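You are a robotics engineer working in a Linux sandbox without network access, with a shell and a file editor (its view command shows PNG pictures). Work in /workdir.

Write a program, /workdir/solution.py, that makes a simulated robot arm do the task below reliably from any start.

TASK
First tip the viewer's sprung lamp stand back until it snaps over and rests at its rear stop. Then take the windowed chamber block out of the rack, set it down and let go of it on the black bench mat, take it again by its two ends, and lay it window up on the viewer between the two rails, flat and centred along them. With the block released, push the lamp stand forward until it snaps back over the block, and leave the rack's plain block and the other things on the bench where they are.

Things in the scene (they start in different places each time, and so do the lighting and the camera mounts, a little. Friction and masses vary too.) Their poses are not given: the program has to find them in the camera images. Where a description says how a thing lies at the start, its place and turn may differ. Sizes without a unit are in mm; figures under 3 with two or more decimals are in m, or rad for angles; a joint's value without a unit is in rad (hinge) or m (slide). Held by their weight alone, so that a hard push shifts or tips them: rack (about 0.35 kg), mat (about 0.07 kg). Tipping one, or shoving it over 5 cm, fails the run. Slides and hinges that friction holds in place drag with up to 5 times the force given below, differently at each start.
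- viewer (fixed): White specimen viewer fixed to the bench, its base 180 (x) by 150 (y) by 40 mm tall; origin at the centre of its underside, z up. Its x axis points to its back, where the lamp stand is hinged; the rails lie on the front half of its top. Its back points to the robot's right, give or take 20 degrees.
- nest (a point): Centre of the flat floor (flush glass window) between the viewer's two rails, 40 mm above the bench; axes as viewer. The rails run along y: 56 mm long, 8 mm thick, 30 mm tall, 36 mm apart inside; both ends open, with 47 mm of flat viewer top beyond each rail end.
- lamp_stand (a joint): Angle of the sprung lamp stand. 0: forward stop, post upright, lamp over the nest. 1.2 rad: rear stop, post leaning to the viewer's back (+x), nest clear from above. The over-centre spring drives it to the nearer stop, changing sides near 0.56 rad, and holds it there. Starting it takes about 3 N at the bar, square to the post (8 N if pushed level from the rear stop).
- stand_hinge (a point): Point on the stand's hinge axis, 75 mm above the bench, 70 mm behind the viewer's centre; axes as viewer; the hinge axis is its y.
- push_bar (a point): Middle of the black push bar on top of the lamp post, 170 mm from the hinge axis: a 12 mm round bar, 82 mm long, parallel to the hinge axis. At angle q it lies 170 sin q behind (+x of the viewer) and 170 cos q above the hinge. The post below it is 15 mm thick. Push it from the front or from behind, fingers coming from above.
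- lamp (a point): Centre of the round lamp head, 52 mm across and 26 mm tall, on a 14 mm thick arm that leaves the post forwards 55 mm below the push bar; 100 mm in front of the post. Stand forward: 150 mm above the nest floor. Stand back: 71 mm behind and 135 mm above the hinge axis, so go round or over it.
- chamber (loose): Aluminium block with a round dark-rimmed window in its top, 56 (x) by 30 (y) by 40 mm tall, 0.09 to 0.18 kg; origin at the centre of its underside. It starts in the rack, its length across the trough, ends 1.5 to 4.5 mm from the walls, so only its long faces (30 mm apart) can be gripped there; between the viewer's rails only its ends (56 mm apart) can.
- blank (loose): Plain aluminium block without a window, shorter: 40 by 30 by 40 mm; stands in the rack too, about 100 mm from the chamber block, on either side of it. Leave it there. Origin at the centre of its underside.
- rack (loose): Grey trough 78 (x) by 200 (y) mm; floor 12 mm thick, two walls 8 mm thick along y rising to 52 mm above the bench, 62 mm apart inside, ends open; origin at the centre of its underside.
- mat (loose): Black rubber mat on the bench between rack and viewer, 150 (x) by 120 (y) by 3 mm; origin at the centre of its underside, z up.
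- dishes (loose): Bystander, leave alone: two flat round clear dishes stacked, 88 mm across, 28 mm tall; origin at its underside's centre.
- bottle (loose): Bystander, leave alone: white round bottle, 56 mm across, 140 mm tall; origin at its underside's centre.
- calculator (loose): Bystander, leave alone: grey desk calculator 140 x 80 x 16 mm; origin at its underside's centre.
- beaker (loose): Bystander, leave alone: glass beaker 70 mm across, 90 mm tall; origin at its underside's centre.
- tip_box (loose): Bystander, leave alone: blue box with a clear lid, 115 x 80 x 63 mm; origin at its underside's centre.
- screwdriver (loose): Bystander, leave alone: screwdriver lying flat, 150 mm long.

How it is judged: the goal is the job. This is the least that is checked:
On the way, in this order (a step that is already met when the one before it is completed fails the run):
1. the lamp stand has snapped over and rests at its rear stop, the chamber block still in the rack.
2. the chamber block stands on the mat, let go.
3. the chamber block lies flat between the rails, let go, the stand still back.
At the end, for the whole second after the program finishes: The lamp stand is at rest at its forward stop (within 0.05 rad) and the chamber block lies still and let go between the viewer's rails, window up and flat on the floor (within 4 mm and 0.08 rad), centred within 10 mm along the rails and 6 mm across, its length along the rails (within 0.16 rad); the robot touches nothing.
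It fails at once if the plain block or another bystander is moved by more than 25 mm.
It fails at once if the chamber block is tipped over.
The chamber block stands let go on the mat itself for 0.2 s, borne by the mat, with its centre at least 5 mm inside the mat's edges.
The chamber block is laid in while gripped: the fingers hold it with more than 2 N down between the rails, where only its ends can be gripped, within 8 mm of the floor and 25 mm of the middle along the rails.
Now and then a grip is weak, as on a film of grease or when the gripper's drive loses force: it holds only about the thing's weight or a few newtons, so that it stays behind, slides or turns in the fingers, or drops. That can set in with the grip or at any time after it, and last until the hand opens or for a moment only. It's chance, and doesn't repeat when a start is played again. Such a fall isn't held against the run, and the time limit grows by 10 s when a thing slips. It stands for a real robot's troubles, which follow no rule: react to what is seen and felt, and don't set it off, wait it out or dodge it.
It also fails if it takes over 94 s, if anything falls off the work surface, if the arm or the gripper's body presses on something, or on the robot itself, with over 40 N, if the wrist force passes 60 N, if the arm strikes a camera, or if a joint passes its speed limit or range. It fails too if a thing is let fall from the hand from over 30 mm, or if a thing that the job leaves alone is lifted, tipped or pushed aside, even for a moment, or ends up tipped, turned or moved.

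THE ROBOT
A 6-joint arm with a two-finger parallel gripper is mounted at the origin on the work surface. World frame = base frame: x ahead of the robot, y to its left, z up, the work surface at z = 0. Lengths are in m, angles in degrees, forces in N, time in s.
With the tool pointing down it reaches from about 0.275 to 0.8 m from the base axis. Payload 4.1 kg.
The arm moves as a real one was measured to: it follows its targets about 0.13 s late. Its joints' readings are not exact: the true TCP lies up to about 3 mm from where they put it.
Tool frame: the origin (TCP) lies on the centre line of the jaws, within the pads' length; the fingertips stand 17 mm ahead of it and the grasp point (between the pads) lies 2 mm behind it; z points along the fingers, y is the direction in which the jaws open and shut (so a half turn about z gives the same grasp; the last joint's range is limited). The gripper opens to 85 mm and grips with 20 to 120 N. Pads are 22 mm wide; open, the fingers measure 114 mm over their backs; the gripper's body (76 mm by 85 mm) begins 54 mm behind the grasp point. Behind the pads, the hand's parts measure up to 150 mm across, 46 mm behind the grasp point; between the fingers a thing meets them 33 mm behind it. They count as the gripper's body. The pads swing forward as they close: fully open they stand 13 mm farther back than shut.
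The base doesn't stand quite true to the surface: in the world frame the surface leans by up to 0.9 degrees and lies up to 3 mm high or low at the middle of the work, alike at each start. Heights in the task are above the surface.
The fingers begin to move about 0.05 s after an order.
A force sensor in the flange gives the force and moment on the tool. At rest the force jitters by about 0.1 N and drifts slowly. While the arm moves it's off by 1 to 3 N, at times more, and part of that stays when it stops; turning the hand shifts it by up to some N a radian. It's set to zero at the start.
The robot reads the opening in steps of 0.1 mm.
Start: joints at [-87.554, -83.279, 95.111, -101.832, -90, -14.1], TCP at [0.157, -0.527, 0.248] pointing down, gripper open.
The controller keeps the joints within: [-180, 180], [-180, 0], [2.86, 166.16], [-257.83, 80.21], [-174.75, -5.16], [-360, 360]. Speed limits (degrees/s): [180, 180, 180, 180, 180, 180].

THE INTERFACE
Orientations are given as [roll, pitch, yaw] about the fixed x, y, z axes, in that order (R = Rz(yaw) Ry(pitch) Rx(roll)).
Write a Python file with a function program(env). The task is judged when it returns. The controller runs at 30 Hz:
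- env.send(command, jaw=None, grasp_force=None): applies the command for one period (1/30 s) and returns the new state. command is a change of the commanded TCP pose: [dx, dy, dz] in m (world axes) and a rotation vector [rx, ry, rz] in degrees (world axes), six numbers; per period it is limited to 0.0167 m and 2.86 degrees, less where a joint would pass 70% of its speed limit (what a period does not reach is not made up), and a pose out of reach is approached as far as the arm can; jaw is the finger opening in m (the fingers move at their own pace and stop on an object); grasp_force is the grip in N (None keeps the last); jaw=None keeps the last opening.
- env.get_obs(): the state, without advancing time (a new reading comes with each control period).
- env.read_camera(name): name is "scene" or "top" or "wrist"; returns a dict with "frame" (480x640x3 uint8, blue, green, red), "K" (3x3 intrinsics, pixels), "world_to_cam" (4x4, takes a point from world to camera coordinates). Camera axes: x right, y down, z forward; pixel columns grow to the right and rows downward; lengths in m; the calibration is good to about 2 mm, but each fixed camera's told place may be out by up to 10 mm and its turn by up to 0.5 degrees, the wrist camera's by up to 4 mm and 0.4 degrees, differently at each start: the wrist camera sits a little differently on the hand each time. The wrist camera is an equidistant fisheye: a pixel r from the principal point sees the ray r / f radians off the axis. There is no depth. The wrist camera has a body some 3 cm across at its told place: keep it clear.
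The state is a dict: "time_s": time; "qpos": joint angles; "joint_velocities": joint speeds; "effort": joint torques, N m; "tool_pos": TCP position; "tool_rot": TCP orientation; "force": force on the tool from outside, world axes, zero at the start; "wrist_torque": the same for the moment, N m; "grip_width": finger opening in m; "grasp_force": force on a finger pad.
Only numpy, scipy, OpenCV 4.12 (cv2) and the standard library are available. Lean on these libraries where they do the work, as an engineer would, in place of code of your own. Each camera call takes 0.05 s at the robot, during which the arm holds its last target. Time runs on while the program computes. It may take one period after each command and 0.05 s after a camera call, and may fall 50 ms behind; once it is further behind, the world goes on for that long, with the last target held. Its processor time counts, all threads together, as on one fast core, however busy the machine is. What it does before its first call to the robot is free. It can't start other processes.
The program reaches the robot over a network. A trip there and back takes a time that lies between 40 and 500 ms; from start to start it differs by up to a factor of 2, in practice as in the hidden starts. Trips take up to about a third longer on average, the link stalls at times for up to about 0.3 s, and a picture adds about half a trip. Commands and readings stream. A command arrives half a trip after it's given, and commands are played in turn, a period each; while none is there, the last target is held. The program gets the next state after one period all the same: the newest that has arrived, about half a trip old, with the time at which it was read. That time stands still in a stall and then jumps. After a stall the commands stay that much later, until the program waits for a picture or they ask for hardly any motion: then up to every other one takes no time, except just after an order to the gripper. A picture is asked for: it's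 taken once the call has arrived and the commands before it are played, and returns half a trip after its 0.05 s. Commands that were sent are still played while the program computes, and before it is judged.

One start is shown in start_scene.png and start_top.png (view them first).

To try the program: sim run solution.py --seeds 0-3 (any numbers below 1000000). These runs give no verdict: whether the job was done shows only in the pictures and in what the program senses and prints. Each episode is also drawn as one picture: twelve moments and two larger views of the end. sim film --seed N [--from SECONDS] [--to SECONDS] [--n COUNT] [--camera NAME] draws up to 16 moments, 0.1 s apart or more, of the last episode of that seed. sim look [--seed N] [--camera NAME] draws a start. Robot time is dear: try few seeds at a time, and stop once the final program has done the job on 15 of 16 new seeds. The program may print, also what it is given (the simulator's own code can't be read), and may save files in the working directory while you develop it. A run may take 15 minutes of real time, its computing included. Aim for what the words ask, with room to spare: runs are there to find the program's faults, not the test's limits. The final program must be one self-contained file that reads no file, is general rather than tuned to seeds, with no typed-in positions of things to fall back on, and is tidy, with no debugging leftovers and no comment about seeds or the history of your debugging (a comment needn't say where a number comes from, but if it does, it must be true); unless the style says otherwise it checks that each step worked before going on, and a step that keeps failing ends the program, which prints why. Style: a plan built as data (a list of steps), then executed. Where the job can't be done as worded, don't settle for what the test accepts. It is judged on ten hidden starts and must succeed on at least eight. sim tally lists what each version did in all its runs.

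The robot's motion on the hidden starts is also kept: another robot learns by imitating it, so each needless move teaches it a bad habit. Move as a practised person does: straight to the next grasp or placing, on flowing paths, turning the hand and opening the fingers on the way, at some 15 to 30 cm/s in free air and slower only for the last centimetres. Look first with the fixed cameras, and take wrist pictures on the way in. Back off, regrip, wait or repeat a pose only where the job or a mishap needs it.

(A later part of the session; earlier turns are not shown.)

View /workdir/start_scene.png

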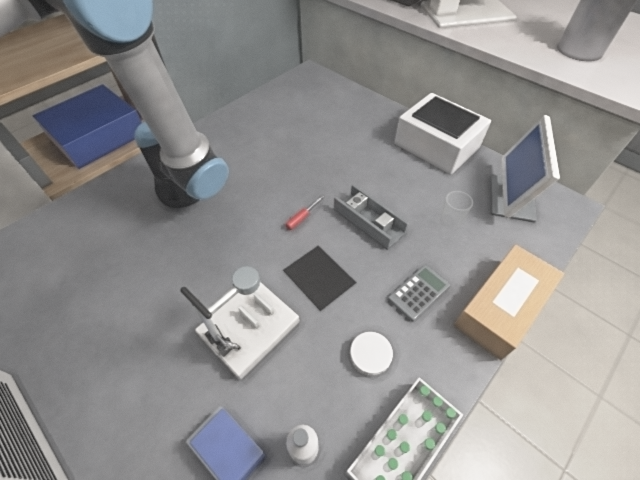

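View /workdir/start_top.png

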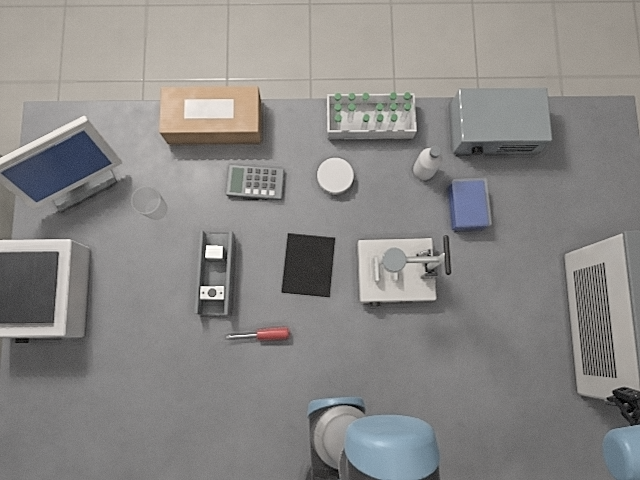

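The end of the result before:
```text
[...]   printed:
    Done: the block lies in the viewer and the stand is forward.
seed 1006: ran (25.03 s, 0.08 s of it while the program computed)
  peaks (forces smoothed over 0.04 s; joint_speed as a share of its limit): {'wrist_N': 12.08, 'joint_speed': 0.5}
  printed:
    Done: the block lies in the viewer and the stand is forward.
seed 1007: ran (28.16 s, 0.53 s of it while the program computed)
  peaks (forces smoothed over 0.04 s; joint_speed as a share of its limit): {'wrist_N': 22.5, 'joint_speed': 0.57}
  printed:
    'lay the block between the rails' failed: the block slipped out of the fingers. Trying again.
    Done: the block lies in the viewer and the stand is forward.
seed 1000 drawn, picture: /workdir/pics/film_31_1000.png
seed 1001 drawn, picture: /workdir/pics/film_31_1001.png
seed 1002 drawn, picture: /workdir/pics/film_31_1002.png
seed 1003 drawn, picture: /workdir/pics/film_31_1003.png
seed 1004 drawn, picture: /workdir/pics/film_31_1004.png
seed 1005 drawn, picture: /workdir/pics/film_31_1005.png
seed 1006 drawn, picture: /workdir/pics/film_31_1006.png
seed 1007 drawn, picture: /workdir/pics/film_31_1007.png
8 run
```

```bash
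cd /workdir; cat > cmp.py <<'E'
import sys,re,subprocess,cv2,numpy as np
rows=[]
for seed,f in re.findall(r'seed (\d+) drawn, picture: (\S+)',open(sys.argv[1]).read()):
    p=subprocess.run(['sim','look','--seed',seed,'--camera','top'],capture_output=True,text=True).stdout.split()[-1]
    film=cv2.imread(f); b=cv2.resize(film[675:,600:],(640,480),interpolation=cv2.INTER_CUBIC); a=cv2.imread(p)
    g=lambda i:cv2.GaussianBlur(cv2.cvtColor(i,cv2.COLOR_BGR2GRAY),(0,0),.8)
    ga,gb=g(a),g(b); ga=cv2.convertScaleAbs(ga,alpha=np.median(gb)/np.median(ga))
    o=cv2.resize(np.dstack([gb,gb,ga])[120:360,90:530],None,fx=1.5,fy=1.5); cv2.putText(o,seed,(5,20),0,.7,(0,255,255),2)
    rows.append(np.hstack([o,film[675:1035,170:470]]))
cv2.imwrite('z.png',np.vstack([np.hstack(rows[i:i+2]) for i in range(0,len(rows),2)]))
E
python3 cmp.py f1.txt; sim film --seed 1007 --from 14 --to 22 --n 16; sim film --seed 1001 --from 8.5 --to 15 --n 16
```

View /workdir/z.png

```text
picture: /workdir/pics/part_1_1007.png
picture: /workdir/pics/part_2_1001.png
```

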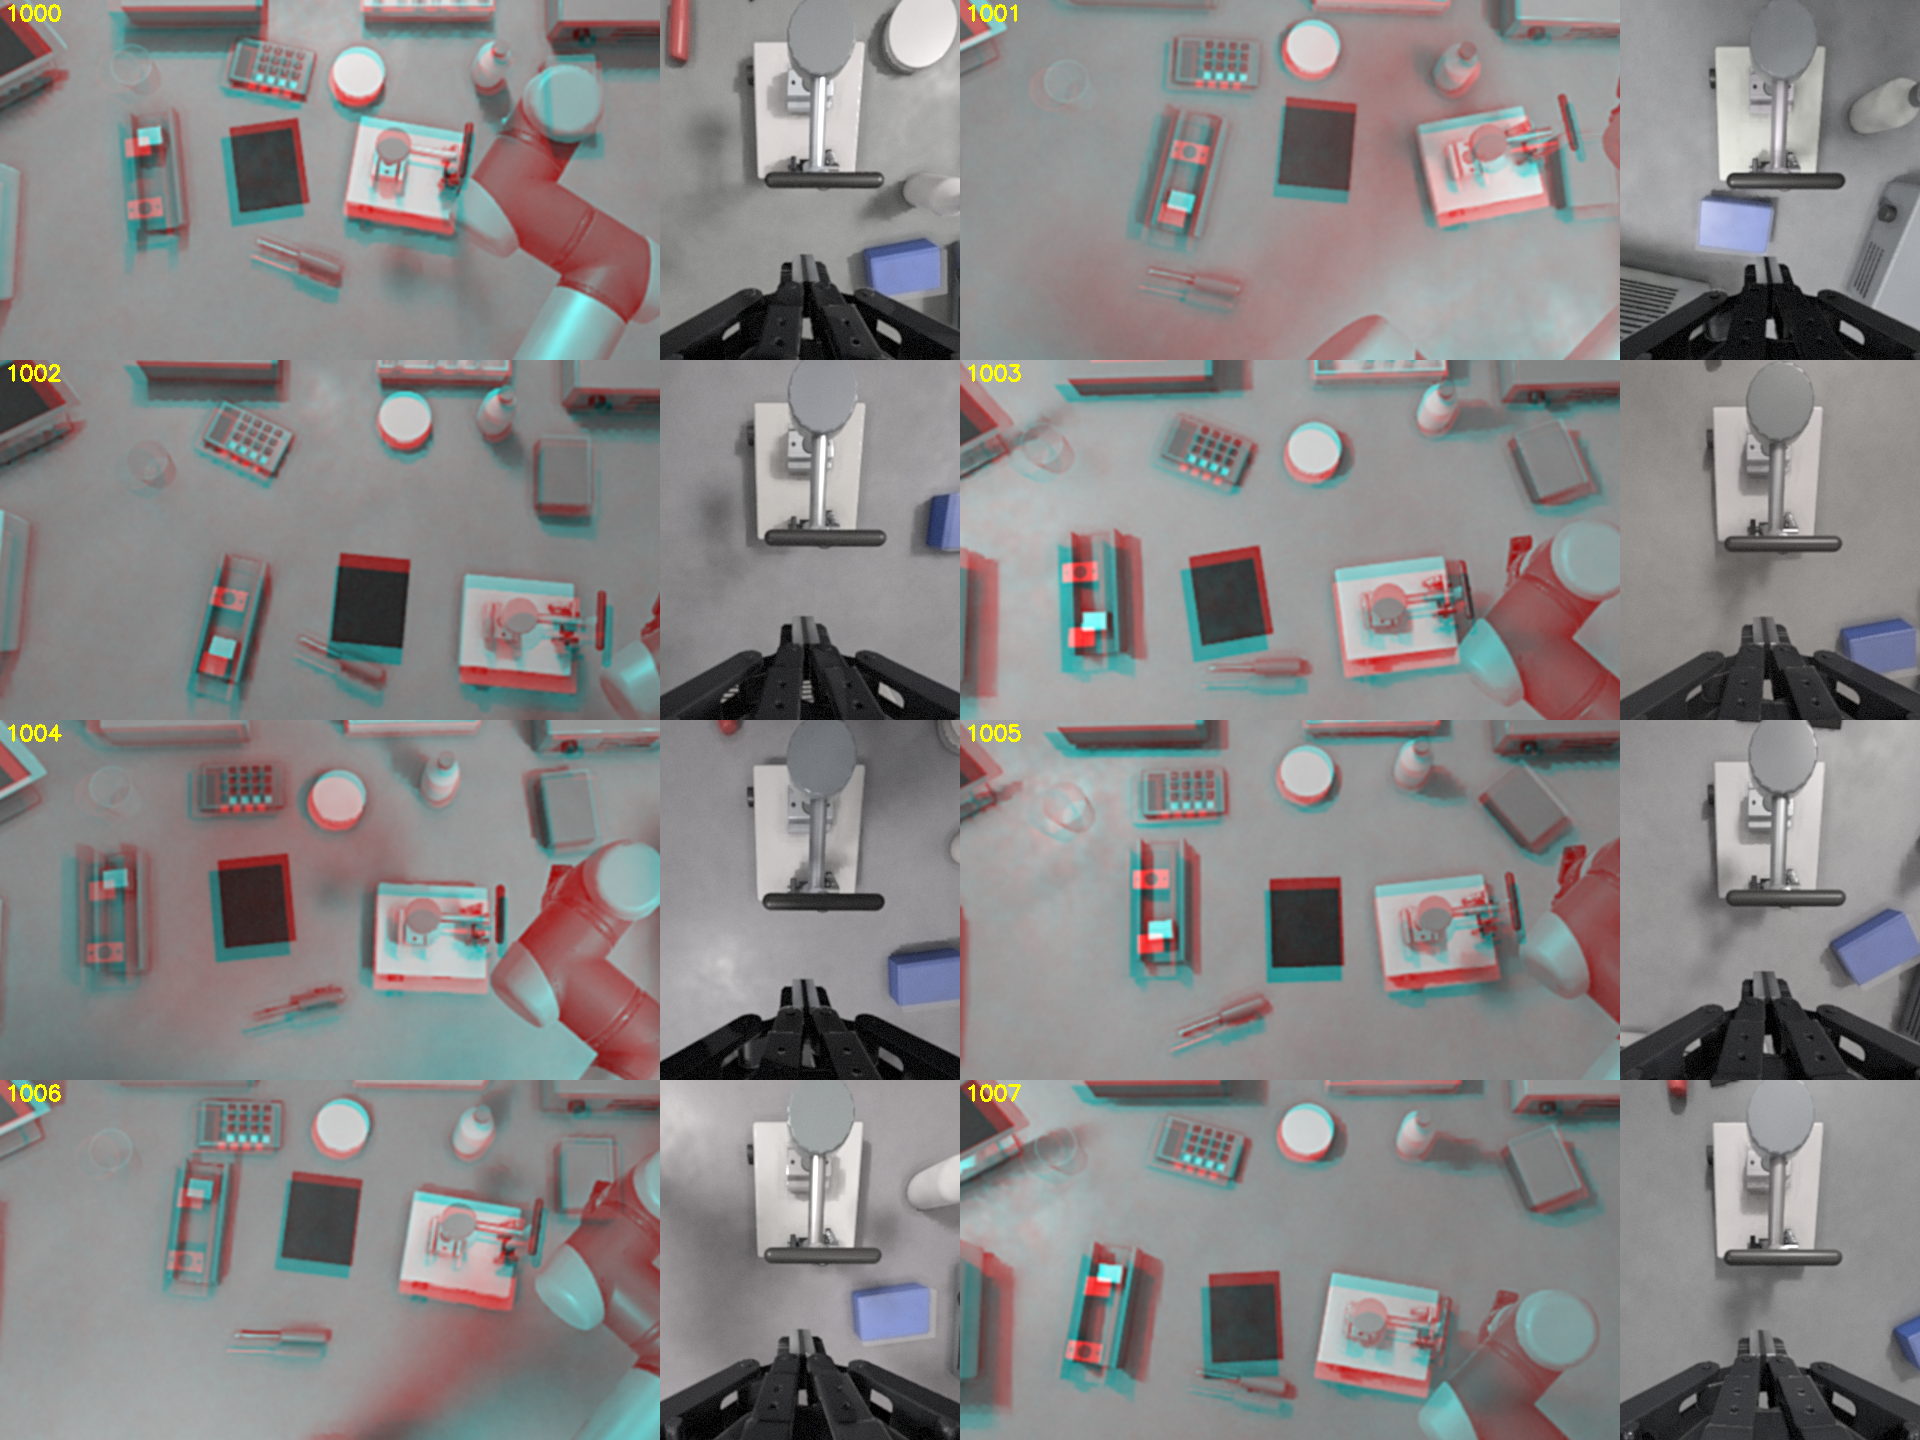

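```bash
cd /workdir; python3 - <<'E'
s=open('cmp.py').read()
s=s.replace("    o=cv2.resize(","""    sf=cv2.SIFT_create(contrastThreshold=.02); ka,da=sf.detectAndCompute(ga,None); kb,db=sf.detectAndCompute(gb,None); m=cv2.BFMatcher(crossCheck=True).match(db,da)
    H,_=cv2.findHomography(np.float32([kb[x.queryIdx].pt for x in m]),np.float32([ka[x.trainIdx].pt for x in m]),cv2.RANSAC,1.5); gb=cv2.warpPerspective(gb,H,(640,480))
    o=cv2.resize(""")
open('cmp.py','w').write(s)
E
python3 cmp.py f1.txt
```

View /workdir/z.png

View /workdir/pics/part_1_1007.png

View /workdir/pics/part_2_1001.png

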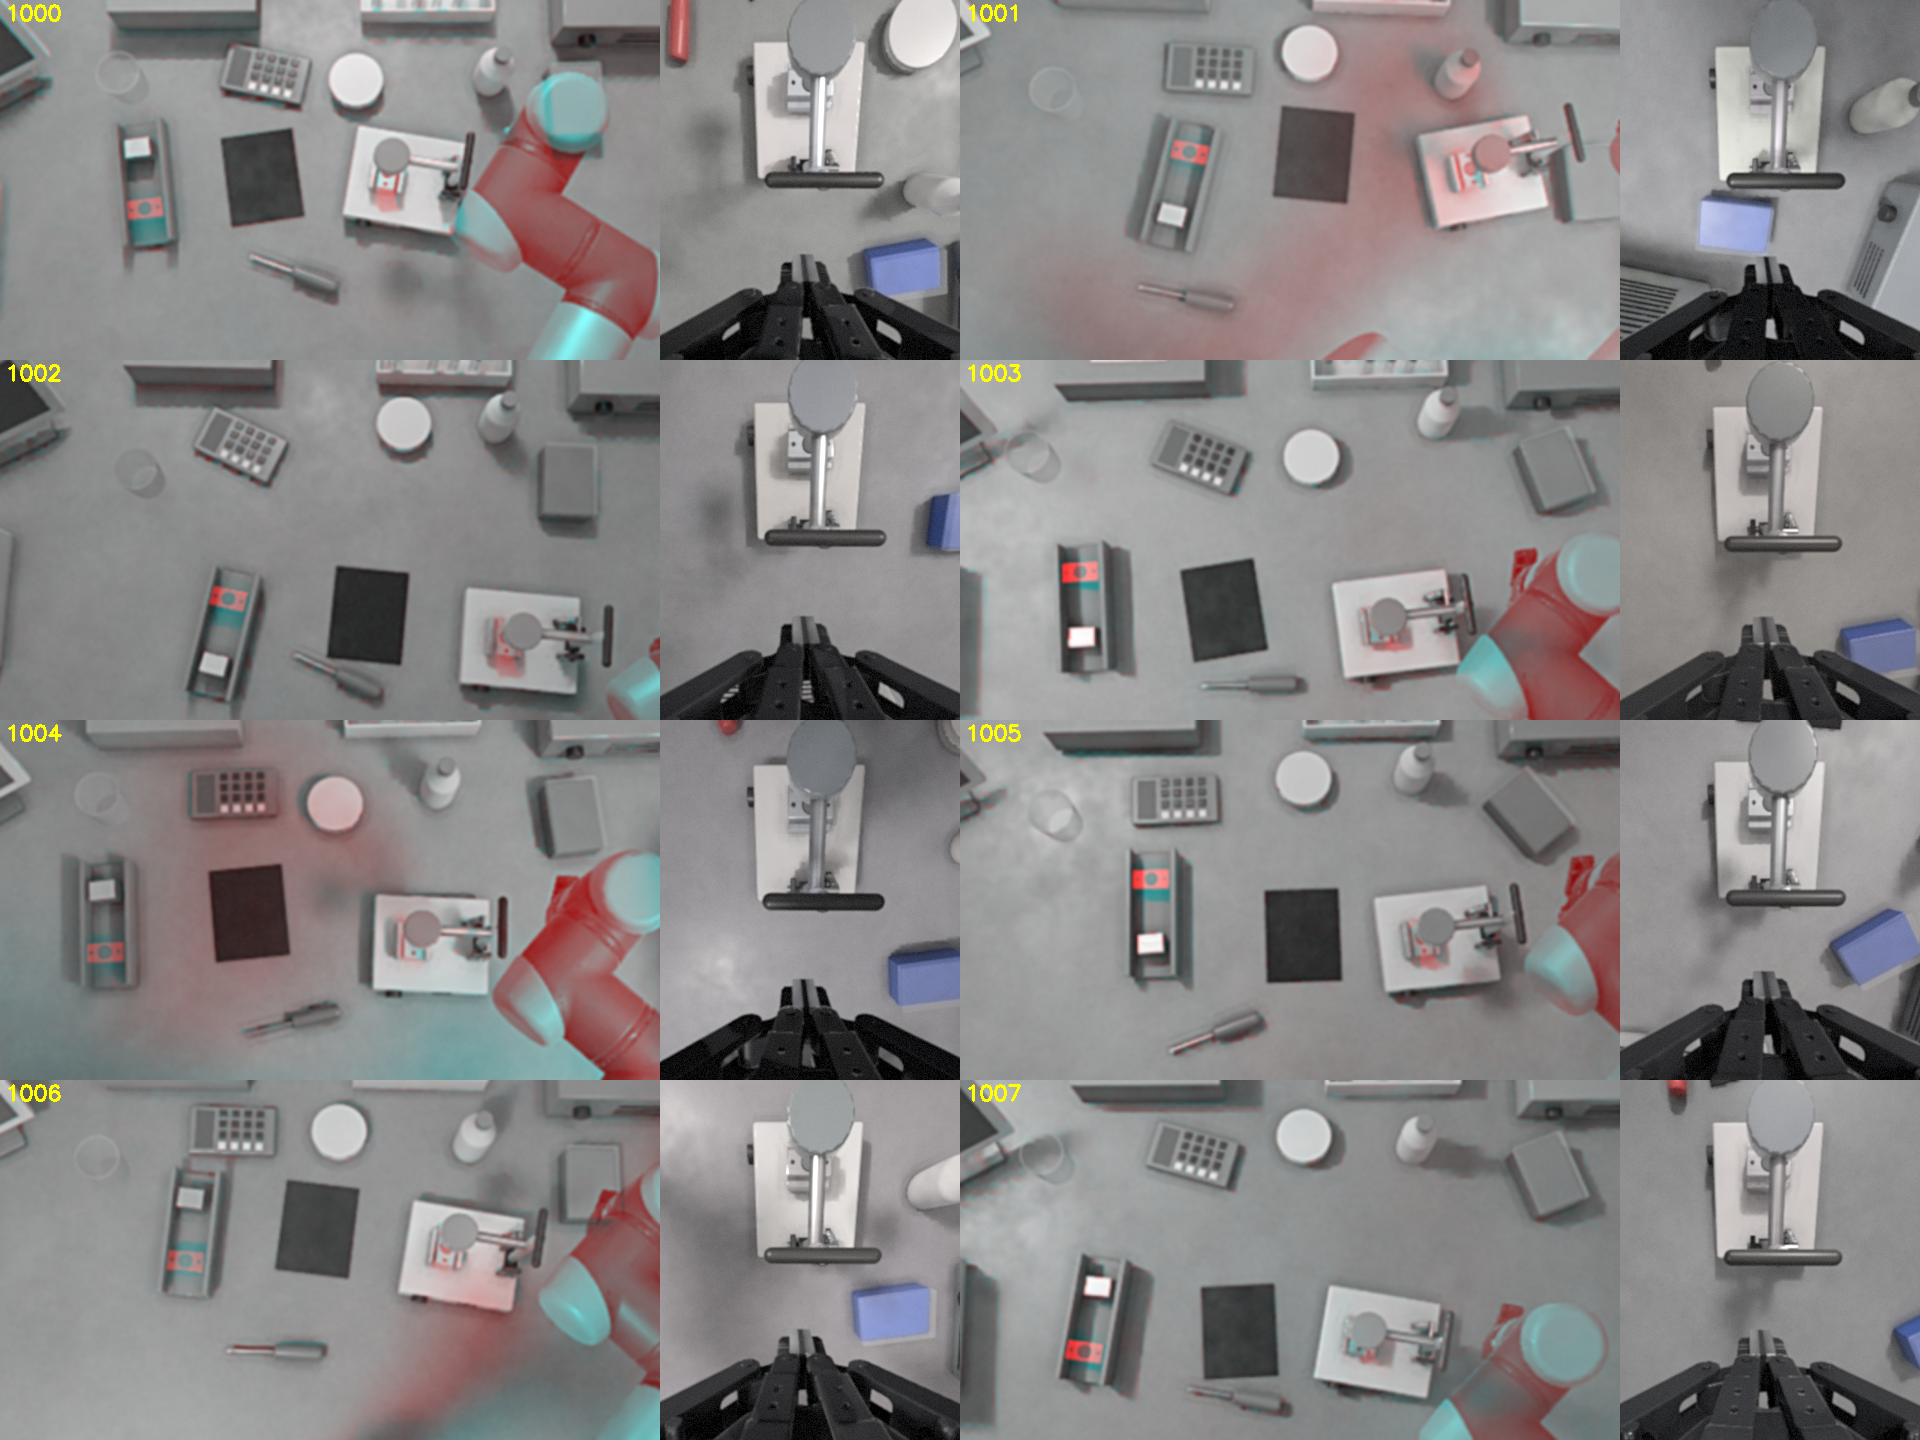

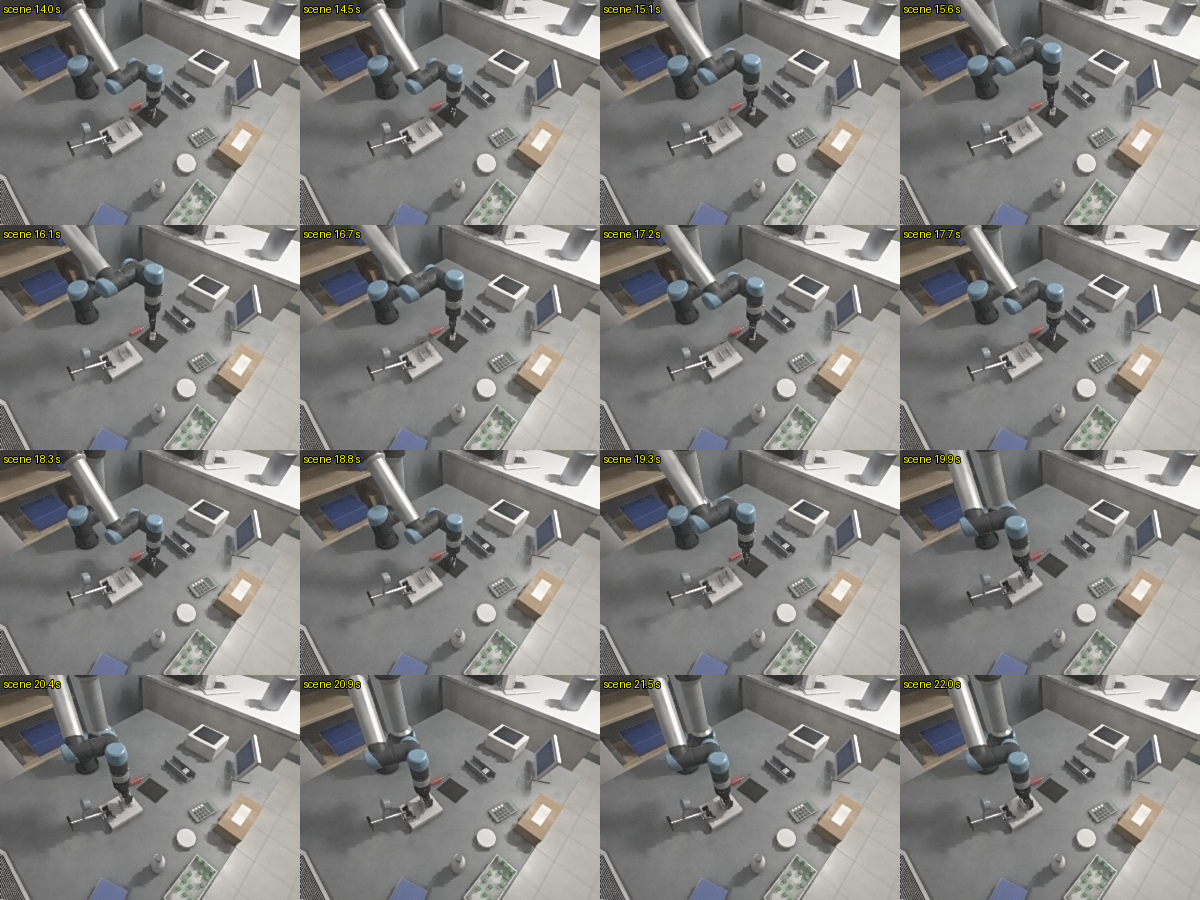

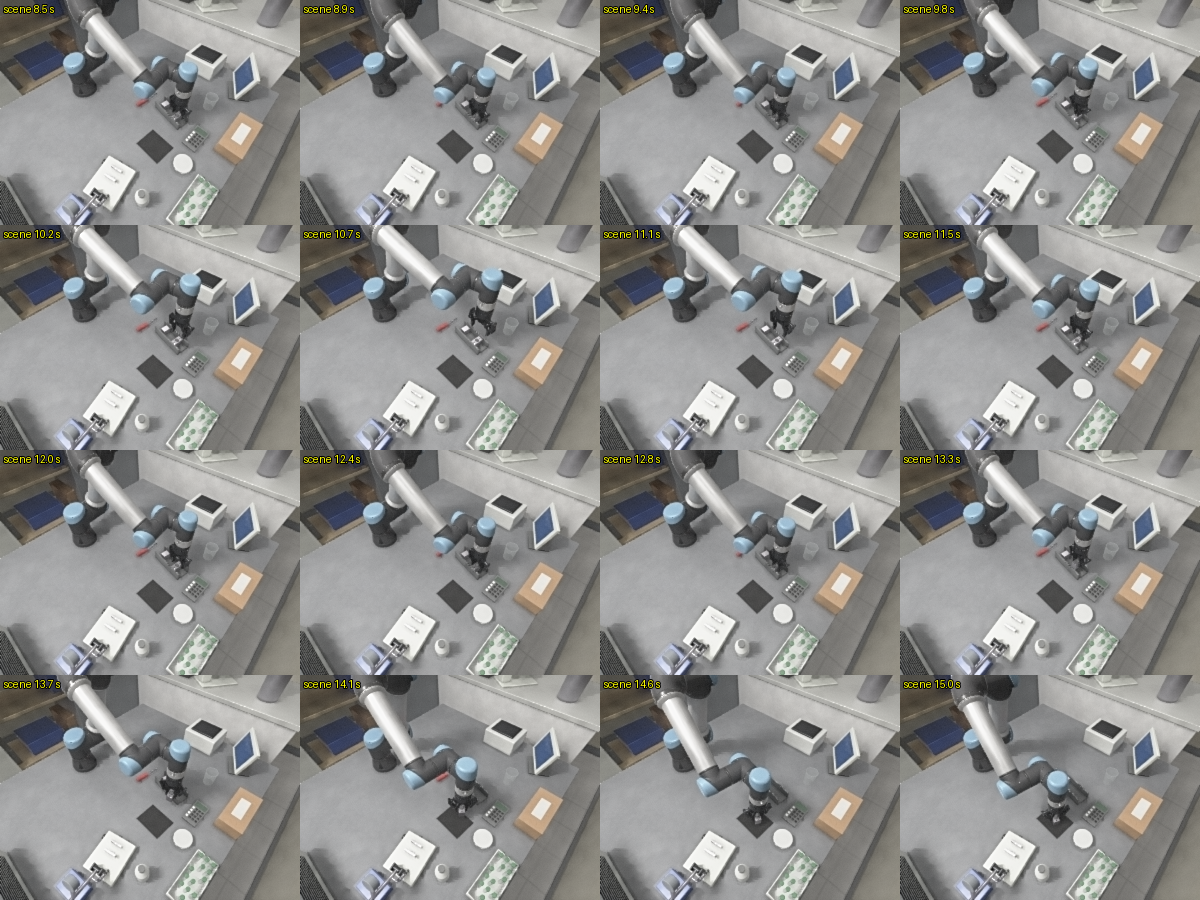

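```bash
cd /workdir; sim run solution.py --seeds 1008-1015 | tee f2.txt | grep -v drawn; python3 cmp.py f2.txt
```

View /workdir/z.png

```text
seed 1008: ran (24.05 s, 0.09 s of it while the program computed)
  peaks (forces smoothed over 0.04 s; joint_speed as a share of its limit): {'wrist_N': 13.88, 'joint_speed': 0.57}
  printed:
    Done: the block lies in the viewer and the stand is forward.
seed 1009: ran (23.97 s, 0.23 s of it while the program computed)
  peaks (forces smoothed over 0.04 s; joint_speed as a share of its limit): {'wrist_N': 19.23, 'joint_speed': 0.53}
  printed:
    Done: the block lies in the viewer and the stand is forward.
seed 1010: ran (23.63 s, 0.06 s of it while the program computed)
  peaks (forces smoothed over 0.04 s; joint_speed as a share of its limit): {'wrist_N': 14.44, 'joint_speed': 0.55}
  printed:
    Done: the block lies in the viewer and the stand is forward.
seed 1011: ran (24.97 s, 0.09 s of it while the program computed)
  peaks (forces smoothed over 0.04 s; joint_speed as a share of its limit): {'wrist_N': 14.36, 'joint_speed': 0.49}
  printed:
    Done: the block lies in the viewer and the stand is forward.
seed 1012: ran (23.26 s, 0.07 s of it while the program computed)
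  peaks (forces smoothed over 0.04 s; joint_speed as a share of its limit): {'wrist_N': 16.78, 'joint_speed': 0.62}
  printed:
    Done: the block lies in the viewer and the stand is forward.
seed 1013: ran (23.73 s, 0.26 s of it while the program computed)
  peaks (forces smoothed over 0.04 s; joint_speed as a share of its limit): {'wrist_N': 15.77, 'joint_speed': 0.55}
  printed:
    Done: the block lies in the viewer and the stand is forward.
seed 1014: ran (23.5 s, 0.09 s of it while the program computed)
  peaks (forces smoothed over 0.04 s; joint_speed as a share of its limit): {'wrist_N': 13.72, 'joint_speed': 0.56}
  printed:
    Done: the block lies in the viewer and the stand is forward.
seed 1015: ran (23.59 s, 0.23 s of it while the program computed)
  peaks (forces smoothed over 0.04 s; joint_speed as a share of its limit): {'wrist_N': 10.99, 'joint_speed': 0.49}
  printed:
    Done: the block lies in the viewer and the stand is forward.
8 run
```

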